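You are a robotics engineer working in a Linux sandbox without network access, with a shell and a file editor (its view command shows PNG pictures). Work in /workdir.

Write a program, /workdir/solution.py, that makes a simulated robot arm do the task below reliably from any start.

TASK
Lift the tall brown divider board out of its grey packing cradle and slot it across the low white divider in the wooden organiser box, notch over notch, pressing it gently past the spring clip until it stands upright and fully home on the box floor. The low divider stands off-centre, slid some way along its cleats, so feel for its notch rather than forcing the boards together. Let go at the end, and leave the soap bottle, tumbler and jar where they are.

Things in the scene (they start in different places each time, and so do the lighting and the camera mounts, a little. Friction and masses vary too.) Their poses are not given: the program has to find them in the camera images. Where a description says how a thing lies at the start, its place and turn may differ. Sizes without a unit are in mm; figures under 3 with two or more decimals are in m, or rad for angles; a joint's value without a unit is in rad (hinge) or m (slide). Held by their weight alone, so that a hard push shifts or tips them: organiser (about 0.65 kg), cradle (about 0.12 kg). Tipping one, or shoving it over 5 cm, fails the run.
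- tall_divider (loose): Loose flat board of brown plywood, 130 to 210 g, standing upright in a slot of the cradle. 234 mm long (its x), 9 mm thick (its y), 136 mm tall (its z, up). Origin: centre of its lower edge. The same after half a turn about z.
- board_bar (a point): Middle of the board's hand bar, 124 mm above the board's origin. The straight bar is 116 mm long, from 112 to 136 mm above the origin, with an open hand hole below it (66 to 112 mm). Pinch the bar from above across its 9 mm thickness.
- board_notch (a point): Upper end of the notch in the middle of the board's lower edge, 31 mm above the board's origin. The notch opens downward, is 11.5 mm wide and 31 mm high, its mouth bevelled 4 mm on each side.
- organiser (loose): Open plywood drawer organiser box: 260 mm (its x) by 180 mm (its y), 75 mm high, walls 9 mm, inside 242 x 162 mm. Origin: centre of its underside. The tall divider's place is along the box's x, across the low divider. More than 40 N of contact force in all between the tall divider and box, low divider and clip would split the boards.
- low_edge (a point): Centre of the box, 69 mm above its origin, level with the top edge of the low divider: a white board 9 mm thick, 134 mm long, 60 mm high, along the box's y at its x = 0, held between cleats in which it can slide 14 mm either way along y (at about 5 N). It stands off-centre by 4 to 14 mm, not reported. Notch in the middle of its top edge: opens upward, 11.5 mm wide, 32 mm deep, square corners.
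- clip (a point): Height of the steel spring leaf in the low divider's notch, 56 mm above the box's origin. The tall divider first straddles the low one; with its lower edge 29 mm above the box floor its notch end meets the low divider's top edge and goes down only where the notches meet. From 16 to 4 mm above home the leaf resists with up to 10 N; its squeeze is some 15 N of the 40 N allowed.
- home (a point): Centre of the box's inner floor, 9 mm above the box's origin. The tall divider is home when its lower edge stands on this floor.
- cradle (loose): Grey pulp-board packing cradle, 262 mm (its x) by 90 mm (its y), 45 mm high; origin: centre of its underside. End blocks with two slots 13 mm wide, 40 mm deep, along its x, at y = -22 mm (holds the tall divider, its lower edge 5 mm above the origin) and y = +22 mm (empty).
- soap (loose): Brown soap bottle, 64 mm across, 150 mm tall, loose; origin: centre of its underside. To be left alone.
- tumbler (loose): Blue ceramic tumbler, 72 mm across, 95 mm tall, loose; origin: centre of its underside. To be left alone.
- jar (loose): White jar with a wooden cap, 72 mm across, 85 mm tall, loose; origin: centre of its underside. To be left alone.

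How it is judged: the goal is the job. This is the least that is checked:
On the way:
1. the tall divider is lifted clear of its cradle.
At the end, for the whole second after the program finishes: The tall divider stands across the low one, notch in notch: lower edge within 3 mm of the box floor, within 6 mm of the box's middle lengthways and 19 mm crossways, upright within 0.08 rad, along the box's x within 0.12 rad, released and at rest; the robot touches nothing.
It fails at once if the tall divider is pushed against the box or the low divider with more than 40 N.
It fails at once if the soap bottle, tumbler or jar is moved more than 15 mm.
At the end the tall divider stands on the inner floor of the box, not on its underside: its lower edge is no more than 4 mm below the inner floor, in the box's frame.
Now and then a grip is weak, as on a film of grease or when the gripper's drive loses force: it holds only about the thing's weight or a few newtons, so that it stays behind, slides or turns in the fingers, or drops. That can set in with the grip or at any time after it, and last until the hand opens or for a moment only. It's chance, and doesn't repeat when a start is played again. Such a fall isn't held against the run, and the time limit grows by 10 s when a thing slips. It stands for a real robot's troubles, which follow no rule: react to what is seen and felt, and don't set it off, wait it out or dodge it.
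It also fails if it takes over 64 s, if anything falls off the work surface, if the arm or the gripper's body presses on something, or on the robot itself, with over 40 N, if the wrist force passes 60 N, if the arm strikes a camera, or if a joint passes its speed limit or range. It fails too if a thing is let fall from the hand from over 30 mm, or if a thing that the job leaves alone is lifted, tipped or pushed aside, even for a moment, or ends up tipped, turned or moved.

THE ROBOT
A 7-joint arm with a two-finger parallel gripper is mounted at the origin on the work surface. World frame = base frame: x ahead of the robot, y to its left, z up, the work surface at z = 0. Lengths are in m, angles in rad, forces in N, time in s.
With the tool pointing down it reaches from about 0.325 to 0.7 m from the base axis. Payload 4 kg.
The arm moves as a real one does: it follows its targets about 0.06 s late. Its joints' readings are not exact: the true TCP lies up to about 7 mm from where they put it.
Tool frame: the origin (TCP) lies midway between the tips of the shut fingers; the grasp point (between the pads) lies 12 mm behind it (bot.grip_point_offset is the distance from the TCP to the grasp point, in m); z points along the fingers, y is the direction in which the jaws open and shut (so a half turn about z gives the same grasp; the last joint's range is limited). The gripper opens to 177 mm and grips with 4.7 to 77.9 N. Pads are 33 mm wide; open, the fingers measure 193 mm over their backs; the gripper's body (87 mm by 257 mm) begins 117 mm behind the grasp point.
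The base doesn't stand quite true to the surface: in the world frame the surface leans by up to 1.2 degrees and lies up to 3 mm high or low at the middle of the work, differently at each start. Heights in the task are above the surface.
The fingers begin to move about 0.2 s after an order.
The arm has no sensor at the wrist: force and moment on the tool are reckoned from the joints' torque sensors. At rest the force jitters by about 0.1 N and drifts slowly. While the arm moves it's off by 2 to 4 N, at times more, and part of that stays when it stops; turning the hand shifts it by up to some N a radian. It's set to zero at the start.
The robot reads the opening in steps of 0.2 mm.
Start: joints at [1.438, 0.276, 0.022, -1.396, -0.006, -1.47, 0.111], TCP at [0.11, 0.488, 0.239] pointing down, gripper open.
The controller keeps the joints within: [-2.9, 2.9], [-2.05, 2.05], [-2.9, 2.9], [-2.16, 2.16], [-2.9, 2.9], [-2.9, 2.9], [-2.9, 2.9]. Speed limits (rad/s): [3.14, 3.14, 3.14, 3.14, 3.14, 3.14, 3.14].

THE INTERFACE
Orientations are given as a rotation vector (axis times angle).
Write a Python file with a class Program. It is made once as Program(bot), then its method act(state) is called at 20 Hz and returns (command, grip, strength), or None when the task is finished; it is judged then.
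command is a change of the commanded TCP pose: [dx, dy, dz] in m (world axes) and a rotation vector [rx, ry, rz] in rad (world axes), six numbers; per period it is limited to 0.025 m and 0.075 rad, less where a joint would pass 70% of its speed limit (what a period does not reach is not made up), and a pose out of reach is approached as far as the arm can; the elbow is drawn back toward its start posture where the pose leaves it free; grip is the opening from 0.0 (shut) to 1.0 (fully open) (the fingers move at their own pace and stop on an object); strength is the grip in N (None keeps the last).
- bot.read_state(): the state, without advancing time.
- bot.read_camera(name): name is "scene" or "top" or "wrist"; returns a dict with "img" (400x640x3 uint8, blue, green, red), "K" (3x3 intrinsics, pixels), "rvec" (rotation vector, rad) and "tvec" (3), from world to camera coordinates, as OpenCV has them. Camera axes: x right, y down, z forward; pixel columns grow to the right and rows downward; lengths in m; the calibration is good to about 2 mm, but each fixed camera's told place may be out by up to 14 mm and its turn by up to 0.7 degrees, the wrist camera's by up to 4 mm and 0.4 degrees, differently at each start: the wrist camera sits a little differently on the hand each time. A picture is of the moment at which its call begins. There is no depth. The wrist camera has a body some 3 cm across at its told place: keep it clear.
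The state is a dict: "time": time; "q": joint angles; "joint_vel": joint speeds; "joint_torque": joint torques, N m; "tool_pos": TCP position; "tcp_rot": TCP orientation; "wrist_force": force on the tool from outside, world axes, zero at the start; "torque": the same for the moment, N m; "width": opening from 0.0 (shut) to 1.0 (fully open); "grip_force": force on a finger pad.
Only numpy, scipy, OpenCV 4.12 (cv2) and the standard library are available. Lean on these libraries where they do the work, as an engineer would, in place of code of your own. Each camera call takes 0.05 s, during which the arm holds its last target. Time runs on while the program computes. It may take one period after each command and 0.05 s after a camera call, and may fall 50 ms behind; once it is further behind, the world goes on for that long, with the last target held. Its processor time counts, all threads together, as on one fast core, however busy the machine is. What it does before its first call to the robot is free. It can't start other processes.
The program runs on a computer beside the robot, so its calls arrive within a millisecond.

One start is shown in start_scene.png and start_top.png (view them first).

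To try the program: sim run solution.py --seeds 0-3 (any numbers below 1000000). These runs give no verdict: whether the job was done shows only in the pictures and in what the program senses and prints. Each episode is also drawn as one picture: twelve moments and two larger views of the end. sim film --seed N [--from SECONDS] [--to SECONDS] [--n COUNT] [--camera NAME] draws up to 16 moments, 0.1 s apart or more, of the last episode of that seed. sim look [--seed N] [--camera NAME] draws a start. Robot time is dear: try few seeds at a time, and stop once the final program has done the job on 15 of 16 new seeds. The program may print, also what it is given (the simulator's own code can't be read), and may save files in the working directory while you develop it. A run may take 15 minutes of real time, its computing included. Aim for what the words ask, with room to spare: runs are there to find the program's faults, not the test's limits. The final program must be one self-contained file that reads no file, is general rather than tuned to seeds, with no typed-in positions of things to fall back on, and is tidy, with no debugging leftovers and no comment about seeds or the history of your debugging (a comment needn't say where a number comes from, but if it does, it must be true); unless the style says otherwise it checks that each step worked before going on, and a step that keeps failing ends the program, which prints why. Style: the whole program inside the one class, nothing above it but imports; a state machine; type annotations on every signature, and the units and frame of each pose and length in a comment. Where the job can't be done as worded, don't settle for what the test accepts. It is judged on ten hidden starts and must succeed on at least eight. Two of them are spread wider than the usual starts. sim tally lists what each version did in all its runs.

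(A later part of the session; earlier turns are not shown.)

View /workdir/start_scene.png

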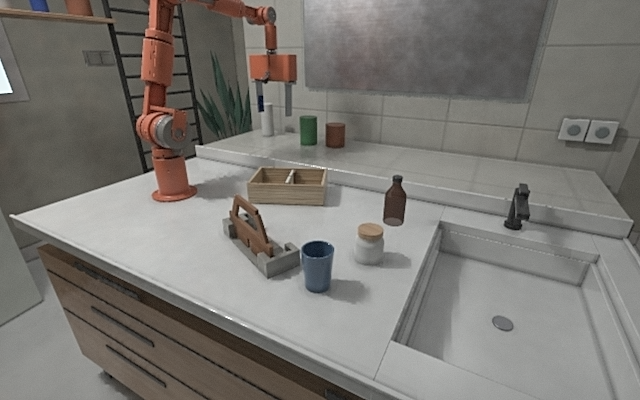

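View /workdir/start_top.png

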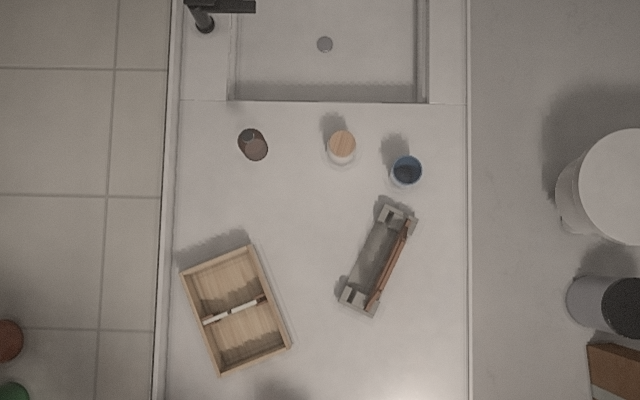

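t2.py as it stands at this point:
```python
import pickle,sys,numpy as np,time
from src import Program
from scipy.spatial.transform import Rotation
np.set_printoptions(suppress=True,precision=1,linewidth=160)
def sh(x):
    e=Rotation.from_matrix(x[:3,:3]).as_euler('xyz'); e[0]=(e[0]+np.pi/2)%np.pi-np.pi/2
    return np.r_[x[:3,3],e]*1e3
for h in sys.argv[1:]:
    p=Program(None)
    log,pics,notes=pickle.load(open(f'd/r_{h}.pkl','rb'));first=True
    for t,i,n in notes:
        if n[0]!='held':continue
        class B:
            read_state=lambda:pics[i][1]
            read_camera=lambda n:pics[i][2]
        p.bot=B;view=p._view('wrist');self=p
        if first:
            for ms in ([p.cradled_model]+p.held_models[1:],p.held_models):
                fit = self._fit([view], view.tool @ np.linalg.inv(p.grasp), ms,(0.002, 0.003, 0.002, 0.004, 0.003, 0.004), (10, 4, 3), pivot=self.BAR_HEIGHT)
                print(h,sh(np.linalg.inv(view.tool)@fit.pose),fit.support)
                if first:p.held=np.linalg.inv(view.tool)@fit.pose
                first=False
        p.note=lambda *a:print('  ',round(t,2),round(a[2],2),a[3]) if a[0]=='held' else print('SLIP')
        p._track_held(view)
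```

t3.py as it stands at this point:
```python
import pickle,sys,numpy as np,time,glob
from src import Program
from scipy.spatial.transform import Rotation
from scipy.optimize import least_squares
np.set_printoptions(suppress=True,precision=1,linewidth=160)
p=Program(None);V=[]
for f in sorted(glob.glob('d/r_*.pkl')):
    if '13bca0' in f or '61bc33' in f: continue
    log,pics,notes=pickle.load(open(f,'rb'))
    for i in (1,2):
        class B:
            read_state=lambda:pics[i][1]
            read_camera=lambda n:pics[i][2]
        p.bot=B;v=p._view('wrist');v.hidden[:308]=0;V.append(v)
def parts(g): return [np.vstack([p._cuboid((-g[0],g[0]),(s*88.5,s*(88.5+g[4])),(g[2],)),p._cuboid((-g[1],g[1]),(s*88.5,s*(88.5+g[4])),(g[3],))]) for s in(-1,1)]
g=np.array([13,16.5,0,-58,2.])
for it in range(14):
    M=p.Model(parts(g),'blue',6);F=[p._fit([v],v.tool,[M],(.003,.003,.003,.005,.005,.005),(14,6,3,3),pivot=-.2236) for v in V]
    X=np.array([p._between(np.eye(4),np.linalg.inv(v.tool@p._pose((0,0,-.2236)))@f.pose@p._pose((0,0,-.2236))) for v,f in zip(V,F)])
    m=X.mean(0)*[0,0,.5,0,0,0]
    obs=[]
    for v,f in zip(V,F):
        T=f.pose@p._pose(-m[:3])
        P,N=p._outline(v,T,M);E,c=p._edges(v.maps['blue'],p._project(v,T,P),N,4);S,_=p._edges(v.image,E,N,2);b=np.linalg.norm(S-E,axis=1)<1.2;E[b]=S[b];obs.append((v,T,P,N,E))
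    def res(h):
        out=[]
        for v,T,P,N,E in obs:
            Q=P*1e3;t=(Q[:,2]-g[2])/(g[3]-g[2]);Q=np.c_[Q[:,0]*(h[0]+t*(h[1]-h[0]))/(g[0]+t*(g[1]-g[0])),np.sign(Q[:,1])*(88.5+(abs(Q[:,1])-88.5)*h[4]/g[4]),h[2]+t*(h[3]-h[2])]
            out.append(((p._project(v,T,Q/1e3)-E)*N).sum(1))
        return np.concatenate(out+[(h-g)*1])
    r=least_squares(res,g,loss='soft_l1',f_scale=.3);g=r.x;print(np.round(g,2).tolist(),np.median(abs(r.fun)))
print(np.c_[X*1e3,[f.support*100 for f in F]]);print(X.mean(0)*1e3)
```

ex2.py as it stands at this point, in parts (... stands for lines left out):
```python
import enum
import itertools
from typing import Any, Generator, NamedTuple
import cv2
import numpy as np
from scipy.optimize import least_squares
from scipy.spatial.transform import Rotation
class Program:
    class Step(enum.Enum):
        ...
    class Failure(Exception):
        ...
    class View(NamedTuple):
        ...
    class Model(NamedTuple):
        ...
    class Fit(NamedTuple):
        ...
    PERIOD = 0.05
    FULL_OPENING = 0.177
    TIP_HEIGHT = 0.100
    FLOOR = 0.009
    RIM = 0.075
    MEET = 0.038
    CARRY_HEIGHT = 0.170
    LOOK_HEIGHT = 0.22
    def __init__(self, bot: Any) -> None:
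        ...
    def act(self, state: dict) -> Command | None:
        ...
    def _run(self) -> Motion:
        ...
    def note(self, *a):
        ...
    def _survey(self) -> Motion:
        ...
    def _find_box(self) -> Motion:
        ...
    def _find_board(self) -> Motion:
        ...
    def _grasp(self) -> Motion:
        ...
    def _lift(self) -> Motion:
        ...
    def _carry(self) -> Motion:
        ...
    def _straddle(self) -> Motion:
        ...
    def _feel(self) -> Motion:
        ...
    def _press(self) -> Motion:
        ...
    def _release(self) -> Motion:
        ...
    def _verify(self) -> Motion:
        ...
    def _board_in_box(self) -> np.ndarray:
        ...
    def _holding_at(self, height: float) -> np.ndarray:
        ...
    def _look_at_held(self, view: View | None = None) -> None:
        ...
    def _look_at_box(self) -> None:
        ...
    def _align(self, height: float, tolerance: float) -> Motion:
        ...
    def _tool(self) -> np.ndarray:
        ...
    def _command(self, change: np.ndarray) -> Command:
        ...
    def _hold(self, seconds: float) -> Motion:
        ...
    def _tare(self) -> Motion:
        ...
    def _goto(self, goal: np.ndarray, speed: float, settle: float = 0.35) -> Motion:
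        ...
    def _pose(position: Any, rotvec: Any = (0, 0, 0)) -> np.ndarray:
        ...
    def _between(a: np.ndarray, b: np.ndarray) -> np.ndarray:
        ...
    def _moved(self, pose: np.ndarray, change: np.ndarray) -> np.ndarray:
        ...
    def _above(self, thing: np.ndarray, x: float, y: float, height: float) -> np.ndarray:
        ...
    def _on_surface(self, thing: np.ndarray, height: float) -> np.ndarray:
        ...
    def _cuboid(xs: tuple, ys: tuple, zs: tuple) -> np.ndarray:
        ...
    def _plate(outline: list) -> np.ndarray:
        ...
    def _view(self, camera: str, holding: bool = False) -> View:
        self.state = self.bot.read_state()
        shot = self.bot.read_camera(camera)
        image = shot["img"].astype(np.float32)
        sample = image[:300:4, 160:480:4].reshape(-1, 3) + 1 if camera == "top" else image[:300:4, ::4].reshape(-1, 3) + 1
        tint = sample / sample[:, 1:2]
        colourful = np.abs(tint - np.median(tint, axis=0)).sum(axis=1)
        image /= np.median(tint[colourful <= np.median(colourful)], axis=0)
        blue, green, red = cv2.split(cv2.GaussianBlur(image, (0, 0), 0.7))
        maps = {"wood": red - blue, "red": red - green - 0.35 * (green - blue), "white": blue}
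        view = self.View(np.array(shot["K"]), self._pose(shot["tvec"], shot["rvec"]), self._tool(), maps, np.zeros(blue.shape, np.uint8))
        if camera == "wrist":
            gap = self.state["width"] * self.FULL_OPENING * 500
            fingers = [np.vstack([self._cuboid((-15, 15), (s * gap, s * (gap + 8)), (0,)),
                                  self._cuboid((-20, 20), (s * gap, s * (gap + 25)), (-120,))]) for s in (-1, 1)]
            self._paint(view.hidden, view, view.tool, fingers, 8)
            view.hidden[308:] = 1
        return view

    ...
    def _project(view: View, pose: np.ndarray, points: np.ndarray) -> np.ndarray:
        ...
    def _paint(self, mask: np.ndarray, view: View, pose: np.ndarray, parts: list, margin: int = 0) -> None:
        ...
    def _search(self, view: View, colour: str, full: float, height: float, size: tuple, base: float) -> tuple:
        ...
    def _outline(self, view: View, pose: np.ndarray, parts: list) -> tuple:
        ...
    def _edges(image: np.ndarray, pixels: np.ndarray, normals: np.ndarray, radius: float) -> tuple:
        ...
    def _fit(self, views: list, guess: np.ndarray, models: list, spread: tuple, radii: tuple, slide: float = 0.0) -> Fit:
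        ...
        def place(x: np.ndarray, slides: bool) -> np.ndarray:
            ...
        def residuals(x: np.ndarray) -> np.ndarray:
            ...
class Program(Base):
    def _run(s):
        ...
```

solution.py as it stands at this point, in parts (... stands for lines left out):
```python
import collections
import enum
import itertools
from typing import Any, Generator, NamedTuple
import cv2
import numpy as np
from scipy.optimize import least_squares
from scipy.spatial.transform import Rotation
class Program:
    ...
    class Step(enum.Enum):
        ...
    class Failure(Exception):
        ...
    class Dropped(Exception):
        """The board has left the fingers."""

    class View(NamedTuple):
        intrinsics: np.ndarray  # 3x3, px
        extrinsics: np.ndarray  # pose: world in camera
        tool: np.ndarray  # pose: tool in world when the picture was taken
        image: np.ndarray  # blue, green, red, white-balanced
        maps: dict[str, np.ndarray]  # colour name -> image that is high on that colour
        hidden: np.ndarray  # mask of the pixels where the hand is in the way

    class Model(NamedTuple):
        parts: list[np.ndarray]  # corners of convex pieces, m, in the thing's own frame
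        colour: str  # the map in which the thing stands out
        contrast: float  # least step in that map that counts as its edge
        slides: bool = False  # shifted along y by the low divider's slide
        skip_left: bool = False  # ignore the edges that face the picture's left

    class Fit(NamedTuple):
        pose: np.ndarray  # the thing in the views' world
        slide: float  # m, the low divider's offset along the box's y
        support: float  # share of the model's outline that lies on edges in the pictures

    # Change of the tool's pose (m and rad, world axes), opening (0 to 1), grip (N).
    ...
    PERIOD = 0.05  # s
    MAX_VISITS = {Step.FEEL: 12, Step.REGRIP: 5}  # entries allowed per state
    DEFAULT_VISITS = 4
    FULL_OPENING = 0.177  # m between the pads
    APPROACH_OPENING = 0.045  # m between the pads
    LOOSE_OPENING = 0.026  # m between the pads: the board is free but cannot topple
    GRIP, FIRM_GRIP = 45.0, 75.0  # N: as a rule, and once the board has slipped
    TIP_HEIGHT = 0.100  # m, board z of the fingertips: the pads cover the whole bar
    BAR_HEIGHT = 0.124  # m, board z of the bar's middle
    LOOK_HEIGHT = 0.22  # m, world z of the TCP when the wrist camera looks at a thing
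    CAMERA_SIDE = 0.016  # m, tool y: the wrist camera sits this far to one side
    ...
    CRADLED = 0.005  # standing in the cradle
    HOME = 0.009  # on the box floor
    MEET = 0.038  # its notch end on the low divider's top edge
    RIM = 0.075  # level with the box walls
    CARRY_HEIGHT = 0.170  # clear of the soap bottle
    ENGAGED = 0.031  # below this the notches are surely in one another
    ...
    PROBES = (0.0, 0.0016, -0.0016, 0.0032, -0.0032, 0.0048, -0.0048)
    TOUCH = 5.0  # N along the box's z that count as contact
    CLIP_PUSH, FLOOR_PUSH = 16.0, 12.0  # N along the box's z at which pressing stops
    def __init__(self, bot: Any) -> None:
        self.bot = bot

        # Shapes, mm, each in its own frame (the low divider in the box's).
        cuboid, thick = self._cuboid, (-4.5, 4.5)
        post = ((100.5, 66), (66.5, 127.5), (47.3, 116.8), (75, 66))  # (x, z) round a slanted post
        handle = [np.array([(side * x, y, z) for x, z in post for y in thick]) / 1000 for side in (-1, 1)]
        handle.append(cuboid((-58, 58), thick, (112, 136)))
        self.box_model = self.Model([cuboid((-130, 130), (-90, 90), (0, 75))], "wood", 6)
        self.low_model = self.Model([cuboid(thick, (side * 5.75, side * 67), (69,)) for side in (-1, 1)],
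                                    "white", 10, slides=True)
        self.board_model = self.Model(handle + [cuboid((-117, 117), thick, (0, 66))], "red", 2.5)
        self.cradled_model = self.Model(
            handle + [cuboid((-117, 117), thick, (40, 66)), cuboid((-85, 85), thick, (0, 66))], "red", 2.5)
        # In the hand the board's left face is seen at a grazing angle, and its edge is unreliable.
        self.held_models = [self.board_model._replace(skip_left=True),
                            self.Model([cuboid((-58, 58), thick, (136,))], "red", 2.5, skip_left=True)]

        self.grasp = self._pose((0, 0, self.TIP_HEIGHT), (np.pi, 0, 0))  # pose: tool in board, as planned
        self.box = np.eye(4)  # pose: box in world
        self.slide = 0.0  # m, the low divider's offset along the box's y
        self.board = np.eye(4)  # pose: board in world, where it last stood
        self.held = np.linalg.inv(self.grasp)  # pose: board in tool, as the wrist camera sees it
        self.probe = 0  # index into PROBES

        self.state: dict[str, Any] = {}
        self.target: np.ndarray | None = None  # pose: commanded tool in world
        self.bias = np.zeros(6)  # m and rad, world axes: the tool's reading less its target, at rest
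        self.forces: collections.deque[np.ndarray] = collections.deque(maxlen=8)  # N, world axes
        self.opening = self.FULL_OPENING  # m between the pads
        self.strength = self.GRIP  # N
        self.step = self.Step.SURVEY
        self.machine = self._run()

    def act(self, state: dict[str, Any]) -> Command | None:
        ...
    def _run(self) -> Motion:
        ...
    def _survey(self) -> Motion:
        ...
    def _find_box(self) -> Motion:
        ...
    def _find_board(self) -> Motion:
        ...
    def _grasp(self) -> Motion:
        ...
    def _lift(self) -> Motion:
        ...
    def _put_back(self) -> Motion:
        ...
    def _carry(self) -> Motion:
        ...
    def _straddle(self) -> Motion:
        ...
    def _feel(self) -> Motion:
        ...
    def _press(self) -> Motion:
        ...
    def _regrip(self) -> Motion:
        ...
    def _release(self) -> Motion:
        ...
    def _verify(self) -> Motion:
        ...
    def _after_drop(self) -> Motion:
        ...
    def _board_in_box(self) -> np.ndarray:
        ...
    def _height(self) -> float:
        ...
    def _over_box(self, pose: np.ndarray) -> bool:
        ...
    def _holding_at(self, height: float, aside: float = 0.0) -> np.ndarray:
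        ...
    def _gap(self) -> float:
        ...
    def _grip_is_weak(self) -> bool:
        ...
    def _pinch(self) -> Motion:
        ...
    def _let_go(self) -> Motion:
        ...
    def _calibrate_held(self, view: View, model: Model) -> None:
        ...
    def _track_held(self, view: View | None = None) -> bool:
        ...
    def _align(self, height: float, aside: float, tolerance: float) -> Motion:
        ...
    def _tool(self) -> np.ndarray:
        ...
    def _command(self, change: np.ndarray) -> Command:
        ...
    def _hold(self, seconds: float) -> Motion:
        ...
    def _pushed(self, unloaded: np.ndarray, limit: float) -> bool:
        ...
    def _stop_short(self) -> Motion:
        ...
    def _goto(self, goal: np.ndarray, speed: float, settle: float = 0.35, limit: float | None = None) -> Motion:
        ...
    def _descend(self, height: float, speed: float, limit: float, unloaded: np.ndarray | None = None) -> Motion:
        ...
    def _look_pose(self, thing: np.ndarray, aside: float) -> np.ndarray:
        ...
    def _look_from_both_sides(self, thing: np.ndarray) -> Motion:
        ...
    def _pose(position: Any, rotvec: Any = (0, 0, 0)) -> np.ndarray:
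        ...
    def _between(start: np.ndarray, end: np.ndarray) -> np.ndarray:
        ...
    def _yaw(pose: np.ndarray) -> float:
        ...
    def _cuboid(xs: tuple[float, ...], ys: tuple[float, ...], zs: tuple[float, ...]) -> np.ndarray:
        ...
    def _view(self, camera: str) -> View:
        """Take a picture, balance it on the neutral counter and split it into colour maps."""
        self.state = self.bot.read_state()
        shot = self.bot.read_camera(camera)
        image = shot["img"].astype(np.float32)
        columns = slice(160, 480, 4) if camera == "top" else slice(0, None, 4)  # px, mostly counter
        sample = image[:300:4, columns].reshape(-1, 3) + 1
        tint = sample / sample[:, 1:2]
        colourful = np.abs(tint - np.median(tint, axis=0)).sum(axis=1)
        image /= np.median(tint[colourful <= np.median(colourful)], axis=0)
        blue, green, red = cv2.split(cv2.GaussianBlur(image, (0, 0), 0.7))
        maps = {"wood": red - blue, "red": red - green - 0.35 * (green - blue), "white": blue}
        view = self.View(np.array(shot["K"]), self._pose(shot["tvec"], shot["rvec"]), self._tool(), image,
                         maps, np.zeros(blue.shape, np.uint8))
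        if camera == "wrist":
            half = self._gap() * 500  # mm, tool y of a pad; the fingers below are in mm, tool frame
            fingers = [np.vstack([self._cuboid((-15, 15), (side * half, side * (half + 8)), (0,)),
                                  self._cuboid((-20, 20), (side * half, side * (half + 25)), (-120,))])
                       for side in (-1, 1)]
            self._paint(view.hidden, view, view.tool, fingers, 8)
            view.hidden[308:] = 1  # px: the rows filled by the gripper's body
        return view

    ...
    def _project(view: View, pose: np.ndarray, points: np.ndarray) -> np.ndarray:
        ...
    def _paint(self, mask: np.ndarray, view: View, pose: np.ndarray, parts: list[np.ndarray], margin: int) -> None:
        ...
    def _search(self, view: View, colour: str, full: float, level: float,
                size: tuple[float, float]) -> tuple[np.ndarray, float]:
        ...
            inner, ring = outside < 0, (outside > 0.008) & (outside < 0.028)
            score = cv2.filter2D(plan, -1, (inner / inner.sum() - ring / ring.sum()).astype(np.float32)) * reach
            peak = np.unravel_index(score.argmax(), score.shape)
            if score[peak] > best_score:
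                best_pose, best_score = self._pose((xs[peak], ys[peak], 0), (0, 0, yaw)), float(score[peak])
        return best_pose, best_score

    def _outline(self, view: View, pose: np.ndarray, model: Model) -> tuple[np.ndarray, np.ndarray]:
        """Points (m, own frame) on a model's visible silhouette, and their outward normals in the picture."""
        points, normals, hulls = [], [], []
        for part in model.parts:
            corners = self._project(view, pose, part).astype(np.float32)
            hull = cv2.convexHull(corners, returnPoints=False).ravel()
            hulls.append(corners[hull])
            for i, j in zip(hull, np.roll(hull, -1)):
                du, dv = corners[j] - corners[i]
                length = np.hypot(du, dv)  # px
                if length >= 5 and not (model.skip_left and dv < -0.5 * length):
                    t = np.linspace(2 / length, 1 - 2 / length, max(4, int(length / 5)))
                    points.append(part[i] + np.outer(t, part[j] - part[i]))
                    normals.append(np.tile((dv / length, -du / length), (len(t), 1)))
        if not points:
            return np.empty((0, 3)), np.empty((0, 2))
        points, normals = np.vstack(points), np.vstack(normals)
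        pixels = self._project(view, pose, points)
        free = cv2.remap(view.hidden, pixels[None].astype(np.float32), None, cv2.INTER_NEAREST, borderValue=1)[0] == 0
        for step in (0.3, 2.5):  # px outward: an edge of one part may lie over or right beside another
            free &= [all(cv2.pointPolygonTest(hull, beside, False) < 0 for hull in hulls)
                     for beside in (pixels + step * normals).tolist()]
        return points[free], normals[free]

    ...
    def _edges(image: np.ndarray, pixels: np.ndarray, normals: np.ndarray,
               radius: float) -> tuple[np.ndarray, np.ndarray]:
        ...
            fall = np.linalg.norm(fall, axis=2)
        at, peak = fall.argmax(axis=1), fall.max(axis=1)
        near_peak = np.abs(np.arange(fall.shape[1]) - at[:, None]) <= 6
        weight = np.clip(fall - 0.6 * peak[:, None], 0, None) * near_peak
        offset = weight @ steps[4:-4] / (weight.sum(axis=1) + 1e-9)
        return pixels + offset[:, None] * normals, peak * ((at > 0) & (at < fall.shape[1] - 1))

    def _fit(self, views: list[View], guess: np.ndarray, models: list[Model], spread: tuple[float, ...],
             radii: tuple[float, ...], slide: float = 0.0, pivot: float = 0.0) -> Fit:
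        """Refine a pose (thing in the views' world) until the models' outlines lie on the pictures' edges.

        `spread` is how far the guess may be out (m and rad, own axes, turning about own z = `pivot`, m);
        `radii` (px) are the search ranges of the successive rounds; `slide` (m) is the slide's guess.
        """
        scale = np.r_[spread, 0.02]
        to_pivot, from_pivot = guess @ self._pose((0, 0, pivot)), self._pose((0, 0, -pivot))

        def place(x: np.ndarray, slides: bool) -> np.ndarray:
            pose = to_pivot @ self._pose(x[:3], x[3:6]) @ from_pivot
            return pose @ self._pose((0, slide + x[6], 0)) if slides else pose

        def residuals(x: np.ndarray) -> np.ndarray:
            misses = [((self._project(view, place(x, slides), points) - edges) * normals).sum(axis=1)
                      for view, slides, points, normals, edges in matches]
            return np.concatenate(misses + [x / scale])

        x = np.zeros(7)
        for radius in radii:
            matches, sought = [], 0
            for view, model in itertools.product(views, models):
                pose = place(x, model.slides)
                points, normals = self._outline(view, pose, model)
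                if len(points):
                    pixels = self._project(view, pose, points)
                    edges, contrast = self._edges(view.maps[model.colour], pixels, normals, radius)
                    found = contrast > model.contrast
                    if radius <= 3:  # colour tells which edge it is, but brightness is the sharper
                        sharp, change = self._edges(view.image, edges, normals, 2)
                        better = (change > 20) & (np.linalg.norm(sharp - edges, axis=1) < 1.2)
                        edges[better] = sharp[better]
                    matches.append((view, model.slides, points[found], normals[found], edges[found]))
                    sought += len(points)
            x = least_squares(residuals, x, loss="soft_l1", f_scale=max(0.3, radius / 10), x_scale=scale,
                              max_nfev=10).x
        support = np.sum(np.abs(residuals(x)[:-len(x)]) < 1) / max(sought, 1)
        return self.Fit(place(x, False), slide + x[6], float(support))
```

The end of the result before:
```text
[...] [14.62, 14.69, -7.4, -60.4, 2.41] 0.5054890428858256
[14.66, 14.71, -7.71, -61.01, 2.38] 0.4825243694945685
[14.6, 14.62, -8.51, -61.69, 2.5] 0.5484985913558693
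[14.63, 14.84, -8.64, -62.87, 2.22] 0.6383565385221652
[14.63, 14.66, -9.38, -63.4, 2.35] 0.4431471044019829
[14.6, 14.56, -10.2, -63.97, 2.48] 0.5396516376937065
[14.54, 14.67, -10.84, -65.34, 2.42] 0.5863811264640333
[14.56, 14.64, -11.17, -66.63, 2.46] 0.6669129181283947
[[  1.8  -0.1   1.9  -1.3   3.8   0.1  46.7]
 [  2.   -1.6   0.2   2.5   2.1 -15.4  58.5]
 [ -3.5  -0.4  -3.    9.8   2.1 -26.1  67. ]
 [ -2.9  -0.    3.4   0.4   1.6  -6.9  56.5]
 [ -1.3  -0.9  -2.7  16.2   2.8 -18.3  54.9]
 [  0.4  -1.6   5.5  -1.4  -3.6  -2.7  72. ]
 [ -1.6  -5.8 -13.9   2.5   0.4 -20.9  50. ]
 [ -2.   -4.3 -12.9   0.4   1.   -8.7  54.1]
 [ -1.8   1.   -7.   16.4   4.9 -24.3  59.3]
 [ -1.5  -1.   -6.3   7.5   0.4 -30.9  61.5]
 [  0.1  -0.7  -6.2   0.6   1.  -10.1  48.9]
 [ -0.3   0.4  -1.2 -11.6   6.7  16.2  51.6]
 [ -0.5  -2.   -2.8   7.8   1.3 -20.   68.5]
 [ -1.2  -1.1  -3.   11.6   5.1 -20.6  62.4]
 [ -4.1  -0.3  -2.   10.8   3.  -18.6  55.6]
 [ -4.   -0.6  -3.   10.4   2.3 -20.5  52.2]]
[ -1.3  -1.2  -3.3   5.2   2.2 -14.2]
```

```bash
cd /workdir; sed -i 's/g=np.array(\[13,16.5,0,-58,2.\])/g=np.array([14.6,14.6,-3,-72,2.])/; s/range(14)/range(8)/' t3.py; python3 t3.py
```

```text
[14.76, 14.82, -3.93, -74.03, 1.83] 0.4434874341827292
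[14.81, 14.88, -4.66, -75.15, 1.77] 0.4113635514101944
[14.84, 14.88, -5.06, -75.67, 1.76] 0.4272054549893929
[14.87, 14.89, -5.24, -76.0, 1.71] 0.3929999149478532
[14.89, 14.88, -5.34, -76.2, 1.68] 0.3962472767837959
[14.9, 14.89, -5.41, -76.33, 1.64] 0.3952075832799524
[14.91, 14.92, -5.47, -76.44, 1.57] 0.40830172006221704
[14.93, 14.94, -5.49, -76.54, 1.52] 0.41147352218709554
[[  2.6   0.2   1.3   1.    1.3   0.8  68.9]
 [  2.8   1.6   2.    1.9   0.5   9.6  71.8]
 [ -2.6   3.4  -1.3  12.2   1.6   3.7  84.5]
 [ -2.1   0.4  -0.5   1.8   0.4  -2.5  73.2]
 [ -0.3   1.4  -1.1  11.9   0.3   5.6  73. ]
 [  0.9  -1.4  -1.8  -0.1  -4.9  -2.   83.2]
 [ -1.8  -3.1   0.2   0.7   2.9   2.   54.2]
 [ -1.6  -2.4  -0.4   0.8   0.4   4.8  54.6]
 [ -0.3   0.2  -2.9  -0.6  -0.5  -5.8  60.6]
 [ -0.5   0.7  -3.7  -0.5  -0.6  -1.7  88.1]
 [  0.2  -2.5   3.6  -8.7   1.4 -10.2  63.7]
 [  0.6  -3.3   2.8 -14.4   0.6  -6.1  57.8]
 [ -0.    3.2  -1.4  15.6   2.3  11.3  90.1]
 [  0.1   0.7  -1.    4.2   0.8   6.   81.6]
 [ -3.   -0.3   1.1  -1.7  -0.1   0.5  77.3]
 [ -2.9  -0.9   1.3  -5.6  -0.2   2.5  74.2]]
[-0.5 -0.1 -0.1  1.2  0.4  1.2]
```

```bash
cd /workdir; cat >> t3.py <<'E'
import cv2
out=[]
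for v,T,P,N,E in obs[2:5]:
    I=cv2.resize(np.clip(v.image*1.5,0,255).astype('u1'),None,fx=5,fy=5,interpolation=cv2.INTER_CUBIC)
    for q,e in zip(p._project(v,T,P),E):
        cv2.circle(I,tuple(np.round(q*5+2).astype(int)),2,(0,255,0),-1);cv2.circle(I,tuple(np.round(e*5+2).astype(int)),2,(0,0,255),-1)
    out.append(np.hstack([I[1000:1650,620:1120],I[1000:1650,2350:2950]]))
cv2.imwrite('m.png',np.vstack(out[::2]))
for v in V[::4]:
    u=np.arange(10,640,40.);E,c=p._edges(v.maps['wood'],np.c_[u,u*0+318],np.tile([0,-1.],(len(u),1)),12);print(np.round(E[:,1]-np.polyval(np.polyfit(u,E[:,1],1),u),2))
E
python3 t3.py | tail -4
```

View /workdir/m.png

```text
[10.8  2.2 -4.2 -5.7 -6.3 12.3 -4.  -5.7 -3.2 -2.7 -9.4  5.6 -3.5 10.7  9.  -6. ]
[ 0.   0.1  0.3 -0.3  0.8  0.  -0.7 -0.6 -0.4 -0.2  0.1  0.3  0.5 -0.  -0.1  0.1]
[-0.   0.2  0.1  0.4 -0.2 -0.1 -0.2 -0.5  0.1 -0.3 -0.1  0.   0.2  0.3  0.2 -0.2]
[ 0.1  0.  -0.7  0.1  0.3  0.4 -0.2 -0.2 -0.1 -0.1  0.1  0.3  0.3  0.3 -0.4 -0.2]
```

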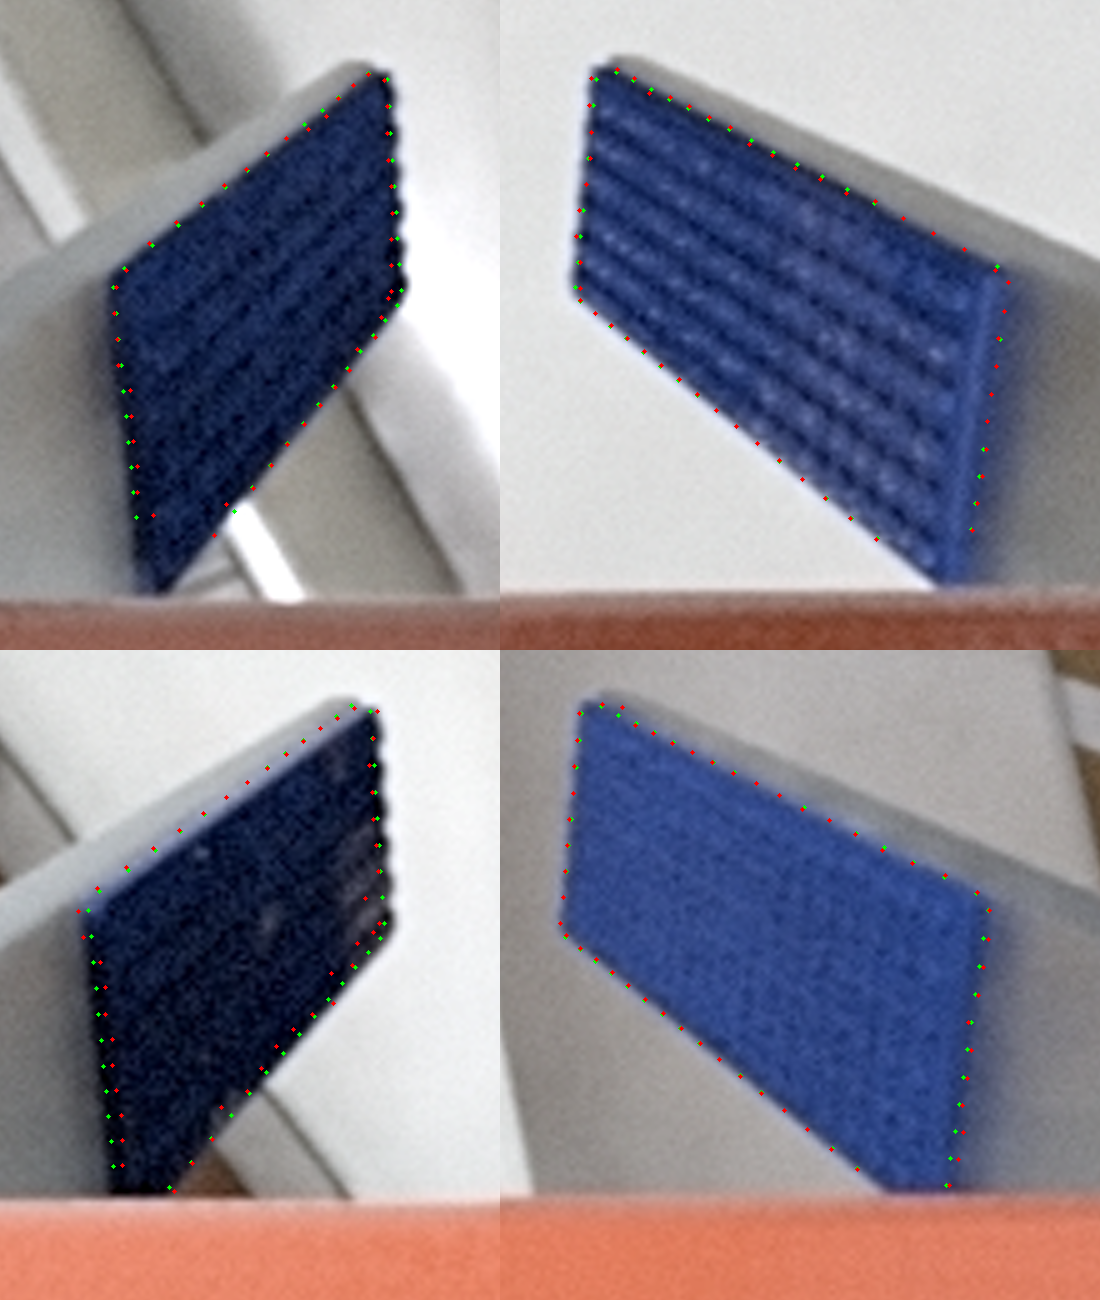

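```bash
cd /workdir; python3 - <<'E'
s=open('src.py').read()
def rep(a,b,n=1):
    global s
    assert s.count(a)>=1,a
    s=s.replace(a,b)
def between(a,b,new):
    global s
    i=s.index(a);j=s.index(b,i);s=s[:i]+new+s[j:]
rep('''        maps = {"wood": red - blue, "red": red - green - 0.35 * (green - blue), "white": blue,
                "blue": blue - red}''','''        maps = {"wood": red - blue, "red": 100 * np.log((red + 8) / (green + 8)), "white": blue, "any": image}''')
rep('''        image: np.ndarray  # blue, green, red, white-balanced
''','')
rep("image that is high on that colour",'image that is high on that colour; "any" is the picture')
rep('self._tool(), image,\n                         maps, np.zeros','self._tool(), maps,\n                         np.zeros')
rep('self._edges(view.image, edges','self._edges(view.maps["any"], edges')
rep('if radius <= 3:  #','if radius <= 3 and model.colour != "any":  #')
rep('''        skip_left: bool = False  # ignore the edges that face the picture's left
''','')
rep(' and not (model.skip_left and dv < -0.5 * length)','')
rep('"red", 2.5','"red", 4')
between("        # In the hand the board's left face","\n        self.grasp =",'''        # The board's upward faces, each from one (x, z) to another: their edges are sharp in any light.
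        faces = (((117, 66), post[0]), (post[0], post[1]), ((58, 136), (-58, 136)), ((-100.5, 66), (-117, 66)))
        self.top_faces = [self.Model([np.array([(x, y, z) for x, z in face for y in thick]) / 1000], "any", 8)
                          for face in faces]
''')
rep('''    def _fit(self''','''    def _scan(self, view: View, guess: np.ndarray, ranges: tuple[Any, ...], spread: tuple[float, ...]) -> np.ndarray:
        """Pose (board in world) whose top faces best match the picture's edges, out of a grid round a guess.

        `ranges` holds the offsets to try and `spread` their likely size, for x, y, z (m) and the
        turns (rad) about the bar's middle, in the board's axes.
        """
        outlines = [self._outline(view, guess, face, 4) for face in self.top_faces[:3]]
        points, normals = (np.vstack(part) for part in zip(*outlines))
        bar = np.array([0, 0, self.BAR_HEIGHT])
        offsets = np.stack(np.meshgrid(*ranges), axis=-1).reshape(-1, 6)
        turned = (points - bar) @ Rotation.from_rotvec(offsets[:, 3:]).as_matrix().transpose(0, 2, 1)
        pixels = self._project(view, guess, (turned + bar + offsets[:, None, :3]).reshape(-1, 3))
        pixels = pixels.reshape(len(offsets), -1, 2).astype(np.float32)
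        across, down = (cv2.remap(np.linalg.norm(cv2.Sobel(view.maps["any"], -1, *order), axis=2), pixels, None,
                                  cv2.INTER_LINEAR) for order in ((1, 0), (0, 1)))
        strength = np.where(np.abs(normals[:, 0]) > 0.7, across, down)
        score = (strength / (strength + 80)).mean(axis=1) - 0.02 * np.log1p(((offsets / spread) ** 2).sum(axis=1))
        best = offsets[score.argmax()]
        return guess @ self._pose(bar + best[:3], best[3:]) @ self._pose(-bar)

    def _fit(self''')
rep('''pose: np.ndarray, model: Model) -> tuple[np.ndarray, np.ndarray]:
        """Points (m, own frame) on a model's visible silhouette, and their outward normals in the picture."""''','''pose: np.ndarray, model: Model,
                 per_edge: int | None = None) -> tuple[np.ndarray, np.ndarray]:
        """Points (m, own frame) on a model's visible silhouette, and their outward normals in the picture."""''')
rep("max(4, int(length / 5))","per_edge or max(5, int(length / 5))")
open('src.py','w').write(s)
E
cat > t2.py <<'E'
import pickle,sys,numpy as np,time,glob
from src import Program
from scipy.spatial.transform import Rotation
np.set_printoptions(suppress=True,precision=1,linewidth=160)
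def sh(x):
    e=Rotation.from_matrix(x[:3,:3]).as_euler('xyz'); e[0]=(e[0]+np.pi/2)%np.pi-np.pi/2
    return np.r_[x[:3,3],e]*1e3
def getview(p,pic):
    class B:
        read_state=lambda:pic[1]
        read_camera=lambda n:pic[2]
    p.bot=B;return p._view(pic[0])
if __name__=='__main__':
  RES=[]
  for f in sorted(glob.glob('d/r_*.pkl')):
    p=Program(None);self=p
    log,pics,notes=pickle.load(open(f,'rb'));first=True;print(f);seen=set()
    for t,i,n in notes:
        if n[0]=='verify' or n[0]=='putback':break
        if n[0]!='held' or i in seen:continue
        seen.add(i)
        view=getview(p,pics[i]);t0=time.time()
        g=view.tool@np.linalg.inv(p.grasp)
        g=p._scan(view,g,(np.arange(-4,4.1,.5)*1e-3,np.arange(-6,6.1,.4)*1e-3,(-.002,0,.002),np.arange(-.01,.011,.005),0,0),(.003,.004,.002,.006,1,1))
        fit=p._fit([view],g,p.top_faces[:3],(.002,.002,.001,.003,.003,.003),(2,2),pivot=.124)
        H=np.linalg.inv(view.tool)@fit.pose
        if first:p.held=H;first=False
        t1=time.time();before=view.tool@p.held
        g2=p._scan(view,before,(np.arange(-3,3.1,1)*1e-3,0,np.arange(-36,31,2)*1e-3,0,np.arange(-.3,.301,.01),0),(.002,1,.01,1,.05,1))
        f2=p._fit([view],g2,p.top_faces[:3],(.002,1e-5,.004,1e-5,.01,1e-5),(2,2),pivot=.124)
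        d=lambda T:p._between(np.eye(4),np.linalg.inv(before)@T)[[0,2,4]]*1e3
        print(f'{t:5.1f}',sh(H),'ynotch %.1f'%((H@[0,0,.031,1])[1]*1e3),round(fit.support,2),d(g2),d(f2.pose),round(f2.support,2),round(t1-t0,3),round(time.time()-t1,3))
E
python3 t2.py
```

```text
d/r_13bca0.pkl
  8.7 [ 1.5  1.  97.8  0.7  0.6 -3.7] ynotch 1.0 0.84 [  1.2  -4.  -10. ] [ 0.2 -0.2 -1.9] 0.84 0.06 0.065
  9.3 [ 1.5  0.6 98.   3.2  0.5 -1.9] ynotch 0.7 0.88 [  1.2  -2.  -10. ] [ 0.3 -0.6 -3. ] 0.91 0.042 0.051
 10.5 [ 1.6  0.6 98.1  1.5  0.8 -1.7] ynotch 0.6 0.97 [0. 0. 0.] [ 0.7 -2.3 -5. ] 1.0 0.037 0.048
 12.5 [ 1.5  0.4 98.   3.3  0.4 -1.9] ynotch 0.5 0.9 [-0. -0.  0.] [ 0.5 -2.  -3.4] 0.9 0.035 0.048
 13.7 [ 1.7  0.7 97.8  1.5  1.  -2.5] ynotch 0.7 0.78 [-0.  0.  0.] [ 0.6 -1.4 -4. ] 0.78 0.037 0.047
 15.6 [ 1.5  0.7 97.8  0.9  0.3 -2.4] ynotch 0.8 0.69 [-0. -0.  0.] [ 0.3 -1.1 -2.1] 0.69 0.037 0.05
 16.1 [ 1.6  0.8 97.8  0.9  0.4 -2.1] ynotch 0.8 0.73 [0. 0. 0.] [ 0.3 -0.9 -1.8] 0.73 0.038 0.054
 17.3 [ 1.6  0.8 97.8  0.4  0.3 -1.4] ynotch 0.8 0.64 [0. 0. 0.] [ 0.4 -1.  -2.9] 0.65 0.04 0.05
 17.3 [ 1.7  0.8 97.8  0.7  0.9 -2.2] ynotch 0.8 0.7 [-0.  0.  0.] [ 0.5 -0.9 -3.2] 0.69 0.038 0.053
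d/r_197736.pkl
  9.4 [ 0.7  0.  99.4  9.5  0.7 -0.3] ynotch 0.3 0.73 [  0.2   0.  -10. ] [  1.1  -0.5 -20.1] 0.73 0.042 0.064
 10.0 [-0.8  0.9 99.7  3.7  0.9 -0.2] ynotch 1.0 0.74 [  2.5   0.  -20. ] [  3.1  -0.7 -22.1] 0.69 0.041 0.055
 11.0 [ 0.6  0.5 99.9  5.7  0.9 -0.6] ynotch 0.6 0.79 [-0.  0.  0.] [ 0.2 -0.8 -2.4] 0.82 0.039 0.056
 12.8 [  0.5   0.5 100.1   6.9   0.6  -0.9] ynotch 0.7 0.96 [-0.  0.  0.] [-0.3  0.1  0. ] 0.97 0.042 0.052
 13.7 [  0.5   0.6 100.1   6.3   0.2  -1.7] ynotch 0.8 0.87 [-0.  0.  0.] [-0.3  0.3  1. ] 0.88 0.039 0.05
 16.0 [  0.5   0.4 100.    7.2   0.3  -1. ] ynotch 0.7 0.9 [0. 0. 0.] [-0.3  0.3  1.1] 0.92 0.038 0.054
 16.1 [  0.4   0.6 100.    5.4   0.1  -1.1] ynotch 0.8 0.9 [0. 0. 0.] [-0.3  0.1  0.9] 0.88 0.04 0.058
 16.7 [ 0.6  1.  99.9  1.3  0.5 -0.7] ynotch 1.1 0.82 [-0.  2.  0.] [ 0.1 -0.3 -1.2] 0.82 0.041 0.058
 17.3 [ 0.7  1.1 99.7  0.2  1.8 -0.2] ynotch 1.1 0.81 [-0.  2.  0.] [ 0.2 -0.3 -2.5] 0.79 0.041 0.054
 18.5 [  0.5   0.9 100.    3.2   0.6  -0.8] ynotch 1.0 0.79 [  0.2  -2.  -10. ] [  1.   -1.1 -20. ] 0.79 0.041 0.056
 21.6 [ 1.2  1.1 99.9  0.3  5.4 -0.4] ynotch 1.1 0.84 [  0.2   2.  -10. ] [  1.9  -1.6 -26.8] 0.88 0.043 0.052
d/r_290597.pkl
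  9.3 [ 0.7  1.  97.9  1.5  0.4 -2.9] ynotch 1.0 0.71 [-0.  0.  0.] [ 0.   0.1 -0.6] 0.73 0.037 0.049
  9.9 [ 0.7  0.6 97.8  3.   3.2 -0.8] ynotch 0.7 0.94 [ 0. -0.  0.] [ 0.2 -0.3 -5.2] 0.94 0.035 0.051
 10.9 [ 0.9  0.7 98.   2.1  4.8 -2. ] ynotch 0.8 0.99 [ 0. -0.  0.] [ 0.7 -2.1 -9.7] 0.99 0.037 0.052
 12.7 [ 1.1  0.6 97.8  2.4  4.  -2.5] ynotch 0.7 0.87 [  1.2  -2.  -10. ] [  1.1  -2.5 -10.9] 0.88 0.038 0.049
 13.6 [ 1.2  0.2 97.8  5.5  4.4 -1.1] ynotch 0.4 0.74 [  1.2  -2.  -10. ] [  1.2  -2.  -11.2] 0.75 0.04 0.049
 15.9 [ 1.2  0.8 97.7  1.7  3.2 -3.3] ynotch 0.9 0.71 [  1.2  -2.  -10. ] [ 1.1 -1.5 -9.7] 0.72 0.041 0.049
 16.0 [ 1.   0.9 97.6  0.9  2.9 -2.3] ynotch 0.9 0.73 [  1.2  -2.  -10. ] [ 1.  -1.5 -9.1] 0.68 0.037 0.05
 17.2 [ 0.7  0.7 98.   3.5  0.6 -2.3] ynotch 0.8 0.68 [  1.2   0.  -10. ] [ 0.8 -0.3 -7.3] 0.66 0.038 0.052
 20.3 [ 1.7  1.5 99.9 -3.1 10.   0.7] ynotch 1.4 0.66 [0. 2. 0.] [ 0.9 -1.2 -9.6] 0.62 0.039 0.05
d/r_52cba4.pkl
  9.3 [ 1.  -1.2 99.7  2.1 -0.2 -1.5] ynotch -1.2 0.65 [  0.2   2.  -10. ] [  0.7   0.6 -17.2] 0.73 0.037 0.053
  9.9 [ 0.8 -1.3 99.9  3.  -2.2 -1.6] ynotch -1.2 0.66 [  0.2   0.  -10. ] [  0.4   0.1 -14.9] 0.69 0.035 0.051
 10.9 [  1.   -1.1 100.1  -0.   -1.3  -0.1] ynotch -1.1 0.75 [  0.2   0.  -10. ] [  1.1  -1.  -19.2] 0.84 0.04 0.048
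 11.8 [  1.   -1.2 100.    0.5  -1.3  -0.6] ynotch -1.2 0.68 [  0.2   2.  -10. ] [  1.1  -1.5 -20.6] 0.77 0.039 0.053
 13.5 [ 0.5 -1.4 98.   1.5 -4.9 -1.1] ynotch -1.3 0.7 [  0.2   2.  -10. ] [  0.7  -0.1 -17. ] 0.8 0.037 0.051
d/r_61bc33.pkl
  8.4 [ 0.4 -2.1 97.8 -5.5  1.1  0.3] ynotch -2.3 0.7 [  1.2  -4.  -10. ] [ 0.5 -0.8 -4.7] 0.7 0.04 0.062
  8.9 [  0.3  -2.5 100.   -3.1   1.4   0.8] ynotch -2.6 0.6 [-0. -2.  0.] [ 0.2 -2.5 -2.7] 0.63 0.049 0.056
 10.2 [ 0.3 -1.8 98.  -9.9  2.   0.8] ynotch -2.1 0.92 [-0.  0.  0.] [  1.2  -3.8 -13.2] 0.91 0.04 0.052
 11.7 [  0.4  -1.5 100.  -10.7   1.4   0.7] ynotch -1.8 0.91 [0. 0. 0.] [ 0.4 -2.4 -3.6] 0.91 0.042 0.055
 12.9 [  0.5  -1.7 100.   -9.1   1.8   0.5] ynotch -2.0 0.85 [-1.2  2.  10. ] [ 0.5 -2.9 -3.7] 0.87 0.042 0.055
 14.8 [  0.5  -1.6  99.9 -11.1   2.4   0.5] ynotch -1.9 0.88 [0. 0. 0.] [ 0.8 -3.8 -6.7] 0.88 0.045 0.062
 15.2 [  0.2  -1.7  98.1 -11.    0.1   0.4] ynotch -2.0 0.94 [0. 0. 0.] [ 0.5 -3.1 -5. ] 0.91 0.039 0.056
 19.9 [  0.6  -1.4  99.8 -12.6   3.3   1.6] ynotch -1.8 0.85 [  0.2   2.  -10. ] [  1.   -1.7 -16.9] 0.89 0.042 0.05
 19.9 [  0.3  -1.3  98.  -13.7   0.8   0.8] ynotch -1.7 0.88 [  0.2   2.  -10. ] [  1.2  -1.9 -18.5] 0.89 0.051 0.051
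d/r_6bec23.pkl
  8.9 [  0.6  -1.5 100.   -9.8  -0.1   0.6] ynotch -1.8 0.7 [0. 0. 0.] [ 0.1 -0.1 -0.6] 0.66 0.042 0.055
  9.5 [ 0.7 -2.9 99.7  0.2  2.8 -0.3] ynotch -2.9 0.68 [  1.5  -2.  -20. ] [  1.5  -2.2 -20.9] 0.61 0.04 0.051
 10.5 [  0.6  -1.7  98.1 -11.3   2.8   0.6] ynotch -2.0 0.92 [0. 2. 0.] [  1.8  -4.1 -17.8] 0.93 0.04 0.05
 11.9 [  0.4  -1.6  98.2 -11.5   0.6   0.7] ynotch -1.9 0.94 [-0.  2.  0.] [  1.1  -3.  -11.4] 0.87 0.042 0.053
 12.8 [  0.6  -1.5 100.  -11.3   1.2   0.4] ynotch -1.8 0.88 [-0. -2.  0.] [ 0.9 -3.  -9.2] 0.87 0.042 0.054
 15.1 [  0.5  -1.6  98.2 -11.   -0.2   0.2] ynotch -2.0 0.94 [  1.2  -4.  -10. ] [  1.1  -3.6 -11. ] 0.87 0.041 0.049
 15.2 [  0.4  -1.7  98.3 -10.6  -0.2   0.3] ynotch -2.0 0.94 [  1.2  -4.  -10. ] [  1.1  -3.7 -11.1] 0.88 0.037 0.063
 15.6 [  0.5  -1.6  98.8 -11.   -0.9   0.3] ynotch -2.0 0.92 [-0.  0.  0.] [ 0.7 -2.7 -5.5] 0.92 0.039 0.047
 16.1 [  0.4  -1.6  98.3 -11.6  -0.1   0.4] ynotch -2.0 0.94 [0. 0. 0.] [  1.   -3.3 -10. ] 0.91 0.044 0.048
 17.4 [  0.5  -1.6  98.3 -11.7  -0.3   0.4] ynotch -1.9 0.84 [-0.  2.  0.] [ 0.8 -3.  -7.8] 0.84 0.044 0.052
 20.4 [  0.5  -0.6 100.  -19.    0.6   0.7] ynotch -1.2 0.88 [  1.5  -2.  -20. ] [  1.6  -2.  -24.2] 0.89 0.038 0.05
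d/r_c9cb53.pkl
  8.8 [ 0.6  0.3 97.6  8.1  8.8 -4.2] ynotch 0.5 0.74 [-0.  0.  0.] [ 0.2  0.1 -2.4] 0.79 0.041 0.048
  9.4 [ 0.2  0.7 97.9  3.   0.2 -2.7] ynotch 0.8 0.73 [-0. -0.  0.] [ 0.4 -1.2 -3.5] 0.76 0.036 0.047
 10.4 [ 0.7  0.3 97.3  5.   4.7 -3.4] ynotch 0.5 0.74 [  1.2  -2.  -10. ] [ 1.2 -2.2 -9.2] 0.75 0.039 0.048
 12.3 [ 1.2 -0.4 97.7 12.2  9.9 -1.1] ynotch -0.0 0.74 [-0.2  2.  10. ] [ 0.8 -0.1 -2.4] 0.74 0.037 0.048
 13.3 [ 0.3 -0.3 96.1 11.3  2.1 -2.5] ynotch 0.1 0.75 [-0.2  0.  10. ] [-0.1  1.   4.6] 0.68 0.037 0.048
 15.6 [ 0.8  0.7 99.8  6.3  7.4 -4.6] ynotch 0.9 0.59 [  6.   -3.9 -40. ] [  6.1  -4.8 -43.6] 0.61 0.036 0.048
 15.6 [ 0.5  1.2 99.8  2.9  4.1 -6.7] ynotch 1.2 0.62 [  6.2  -3.8 -50. ] [  6.1  -4.4 -48. ] 0.68 0.036 0.048
 16.9 [ 0.3  0.8 98.   2.7  0.8 -4.4] ynotch 0.9 0.53 [0. 0. 0.] [ 0.5 -0.2 -4.5] 0.61 0.035 0.047
 20.3 [ 1.4  1.  98.1 -0.1 10.3  0. ] ynotch 1.0 0.7 [0. 4. 0.] [ 0.8  1.9 -7.1] 0.71 0.036 0.047
d/r_d2963c.pkl
  8.7 [ 0.7 -0.2 99.7  0.7  4.5 -0.8] ynotch -0.2 0.72 [-0.  2.  0.] [ 0.1  0.1 -1.2] 0.74 0.035 0.05
  9.3 [ 0.9 -0.5 99.5  1.7  5.4 -0.6] ynotch -0.5 0.77 [-0.  2.  0.] [ 0.6 -0.8 -4.6] 0.76 0.037 0.047
 10.3 [ 1.  -0.5 99.7  2.7  6.4 -2. ] ynotch -0.5 0.83 [0. 2. 0.] [ 0.7 -1.2 -5.2] 0.87 0.036 0.049
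 11.7 [ 0.7 -0.6 99.9  4.4  4.  -1.3] ynotch -0.5 0.8 [-0. -2.  0.] [ 0.2 -0.4 -1.4] 0.78 0.037 0.049
 12.6 [ 0.7 -0.5 99.8  3.9  3.8 -2.1] ynotch -0.4 0.75 [-0. -2.  0.] [ 0.2 -0.3 -1.1] 0.75 0.037 0.048
 15.0 [ 0.7 -0.4 99.6  1.   4.1 -0.4] ynotch -0.3 0.77 [  1.2  -2.  -10. ] [ 0.5 -0.8 -5.1] 0.74 0.036 0.052
 15.0 [ 0.6 -0.5 99.5  2.   3.4 -0.4] ynotch -0.4 0.74 [ 0. -0.  0.] [ 0.1 -0.  -0.9] 0.75 0.039 0.048
 16.3 [ 0.6 -0.3 99.8  1.5  3.6 -0.9] ynotch -0.2 0.75 [-0.  0.  0.] [ 0.  -0.  -0.3] 0.76 0.037 0.051
 19.6 [ 0.9  0.2 99.9 -4.9  5.9  2.8] ynotch 0.0 0.8 [-0.  2.  0.] [ 0.6 -0.9 -4.7] 0.75 0.041 0.049
d/r_daefb0.pkl
  9.2 [  0.1  -0.  100.    0.4   2.6  -0.2] ynotch -0.0 0.75 [-0.  0.  0.] [ 0.3 -0.6 -2.5] 0.75 0.04 0.05
  9.8 [ 0.2  0.2 99.9  0.4  3.4 -1.1] ynotch 0.3 0.79 [-0.  0.  0.] [-0.2  1.4  0.9] 0.75 0.039 0.051
 10.9 [ -0.2  -0.1 100.3   1.4  -0.2  -0.8] ynotch -0.1 0.83 [-0. -2.  0.] [-0.1 -1.5  0.3] 0.8 0.039 0.049
d/r_e55ee4.pkl
  8.9 [-0.5  0.4 97.9  5.6  1.2 -0.8] ynotch 0.6 0.71 [ 0. -0.  0.] [-0.   0.5  0.1] 0.71 0.038 0.052
  9.5 [-0.1  1.  99.8  0.5  4.  -0.5] ynotch 1.0 0.78 [-0.  0.  0.] [ 0.4 -1.5 -3. ] 0.79 0.038 0.05
 10.5 [ -0.1   0.6 100.    2.9   4.3  -1.1] ynotch 0.7 0.89 [ 0. -2.  0.] [ 0.7 -2.9 -6. ] 0.92 0.037 0.049
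 11.9 [-0.1  0.6 99.8  3.9  3.  -1.2] ynotch 0.7 0.87 [ 0. -0.  0.] [ 0.6 -2.2 -3.7] 0.86 0.038 0.049
 12.9 [-0.2  0.3 99.8  6.3  2.2 -0.9] ynotch 0.5 0.83 [-0. -2.  0.] [ 0.4 -2.1 -2.3] 0.82 0.037 0.051
 15.2 [-0.2 -0.  99.6  9.1  1.4 -0.9] ynotch 0.3 0.87 [  1.2  -4.  -10. ] [ 0.5 -2.  -2.4] 0.84 0.046 0.047
 15.3 [-0.2 -0.1 99.4  9.6  1.5 -0.7] ynotch 0.2 0.83 [ 0. -0.  0.] [ 0.4 -1.6 -1.4] 0.84 0.042 0.048
 16.6 [-0.   0.3 99.6  5.7  2.7 -1. ] ynotch 0.4 0.82 [  1.2  -4.  -10. ] [ 1.2 -3.2 -9.5] 0.76 0.04 0.048
 19.6 [ -0.6   0.9 100.1   0.1  -0.8  -0.1] ynotch 1.0 0.67 [ 0. -2.  0.] [ 0.4 -2.5 -7.8] 0.7 0.038 0.052
```

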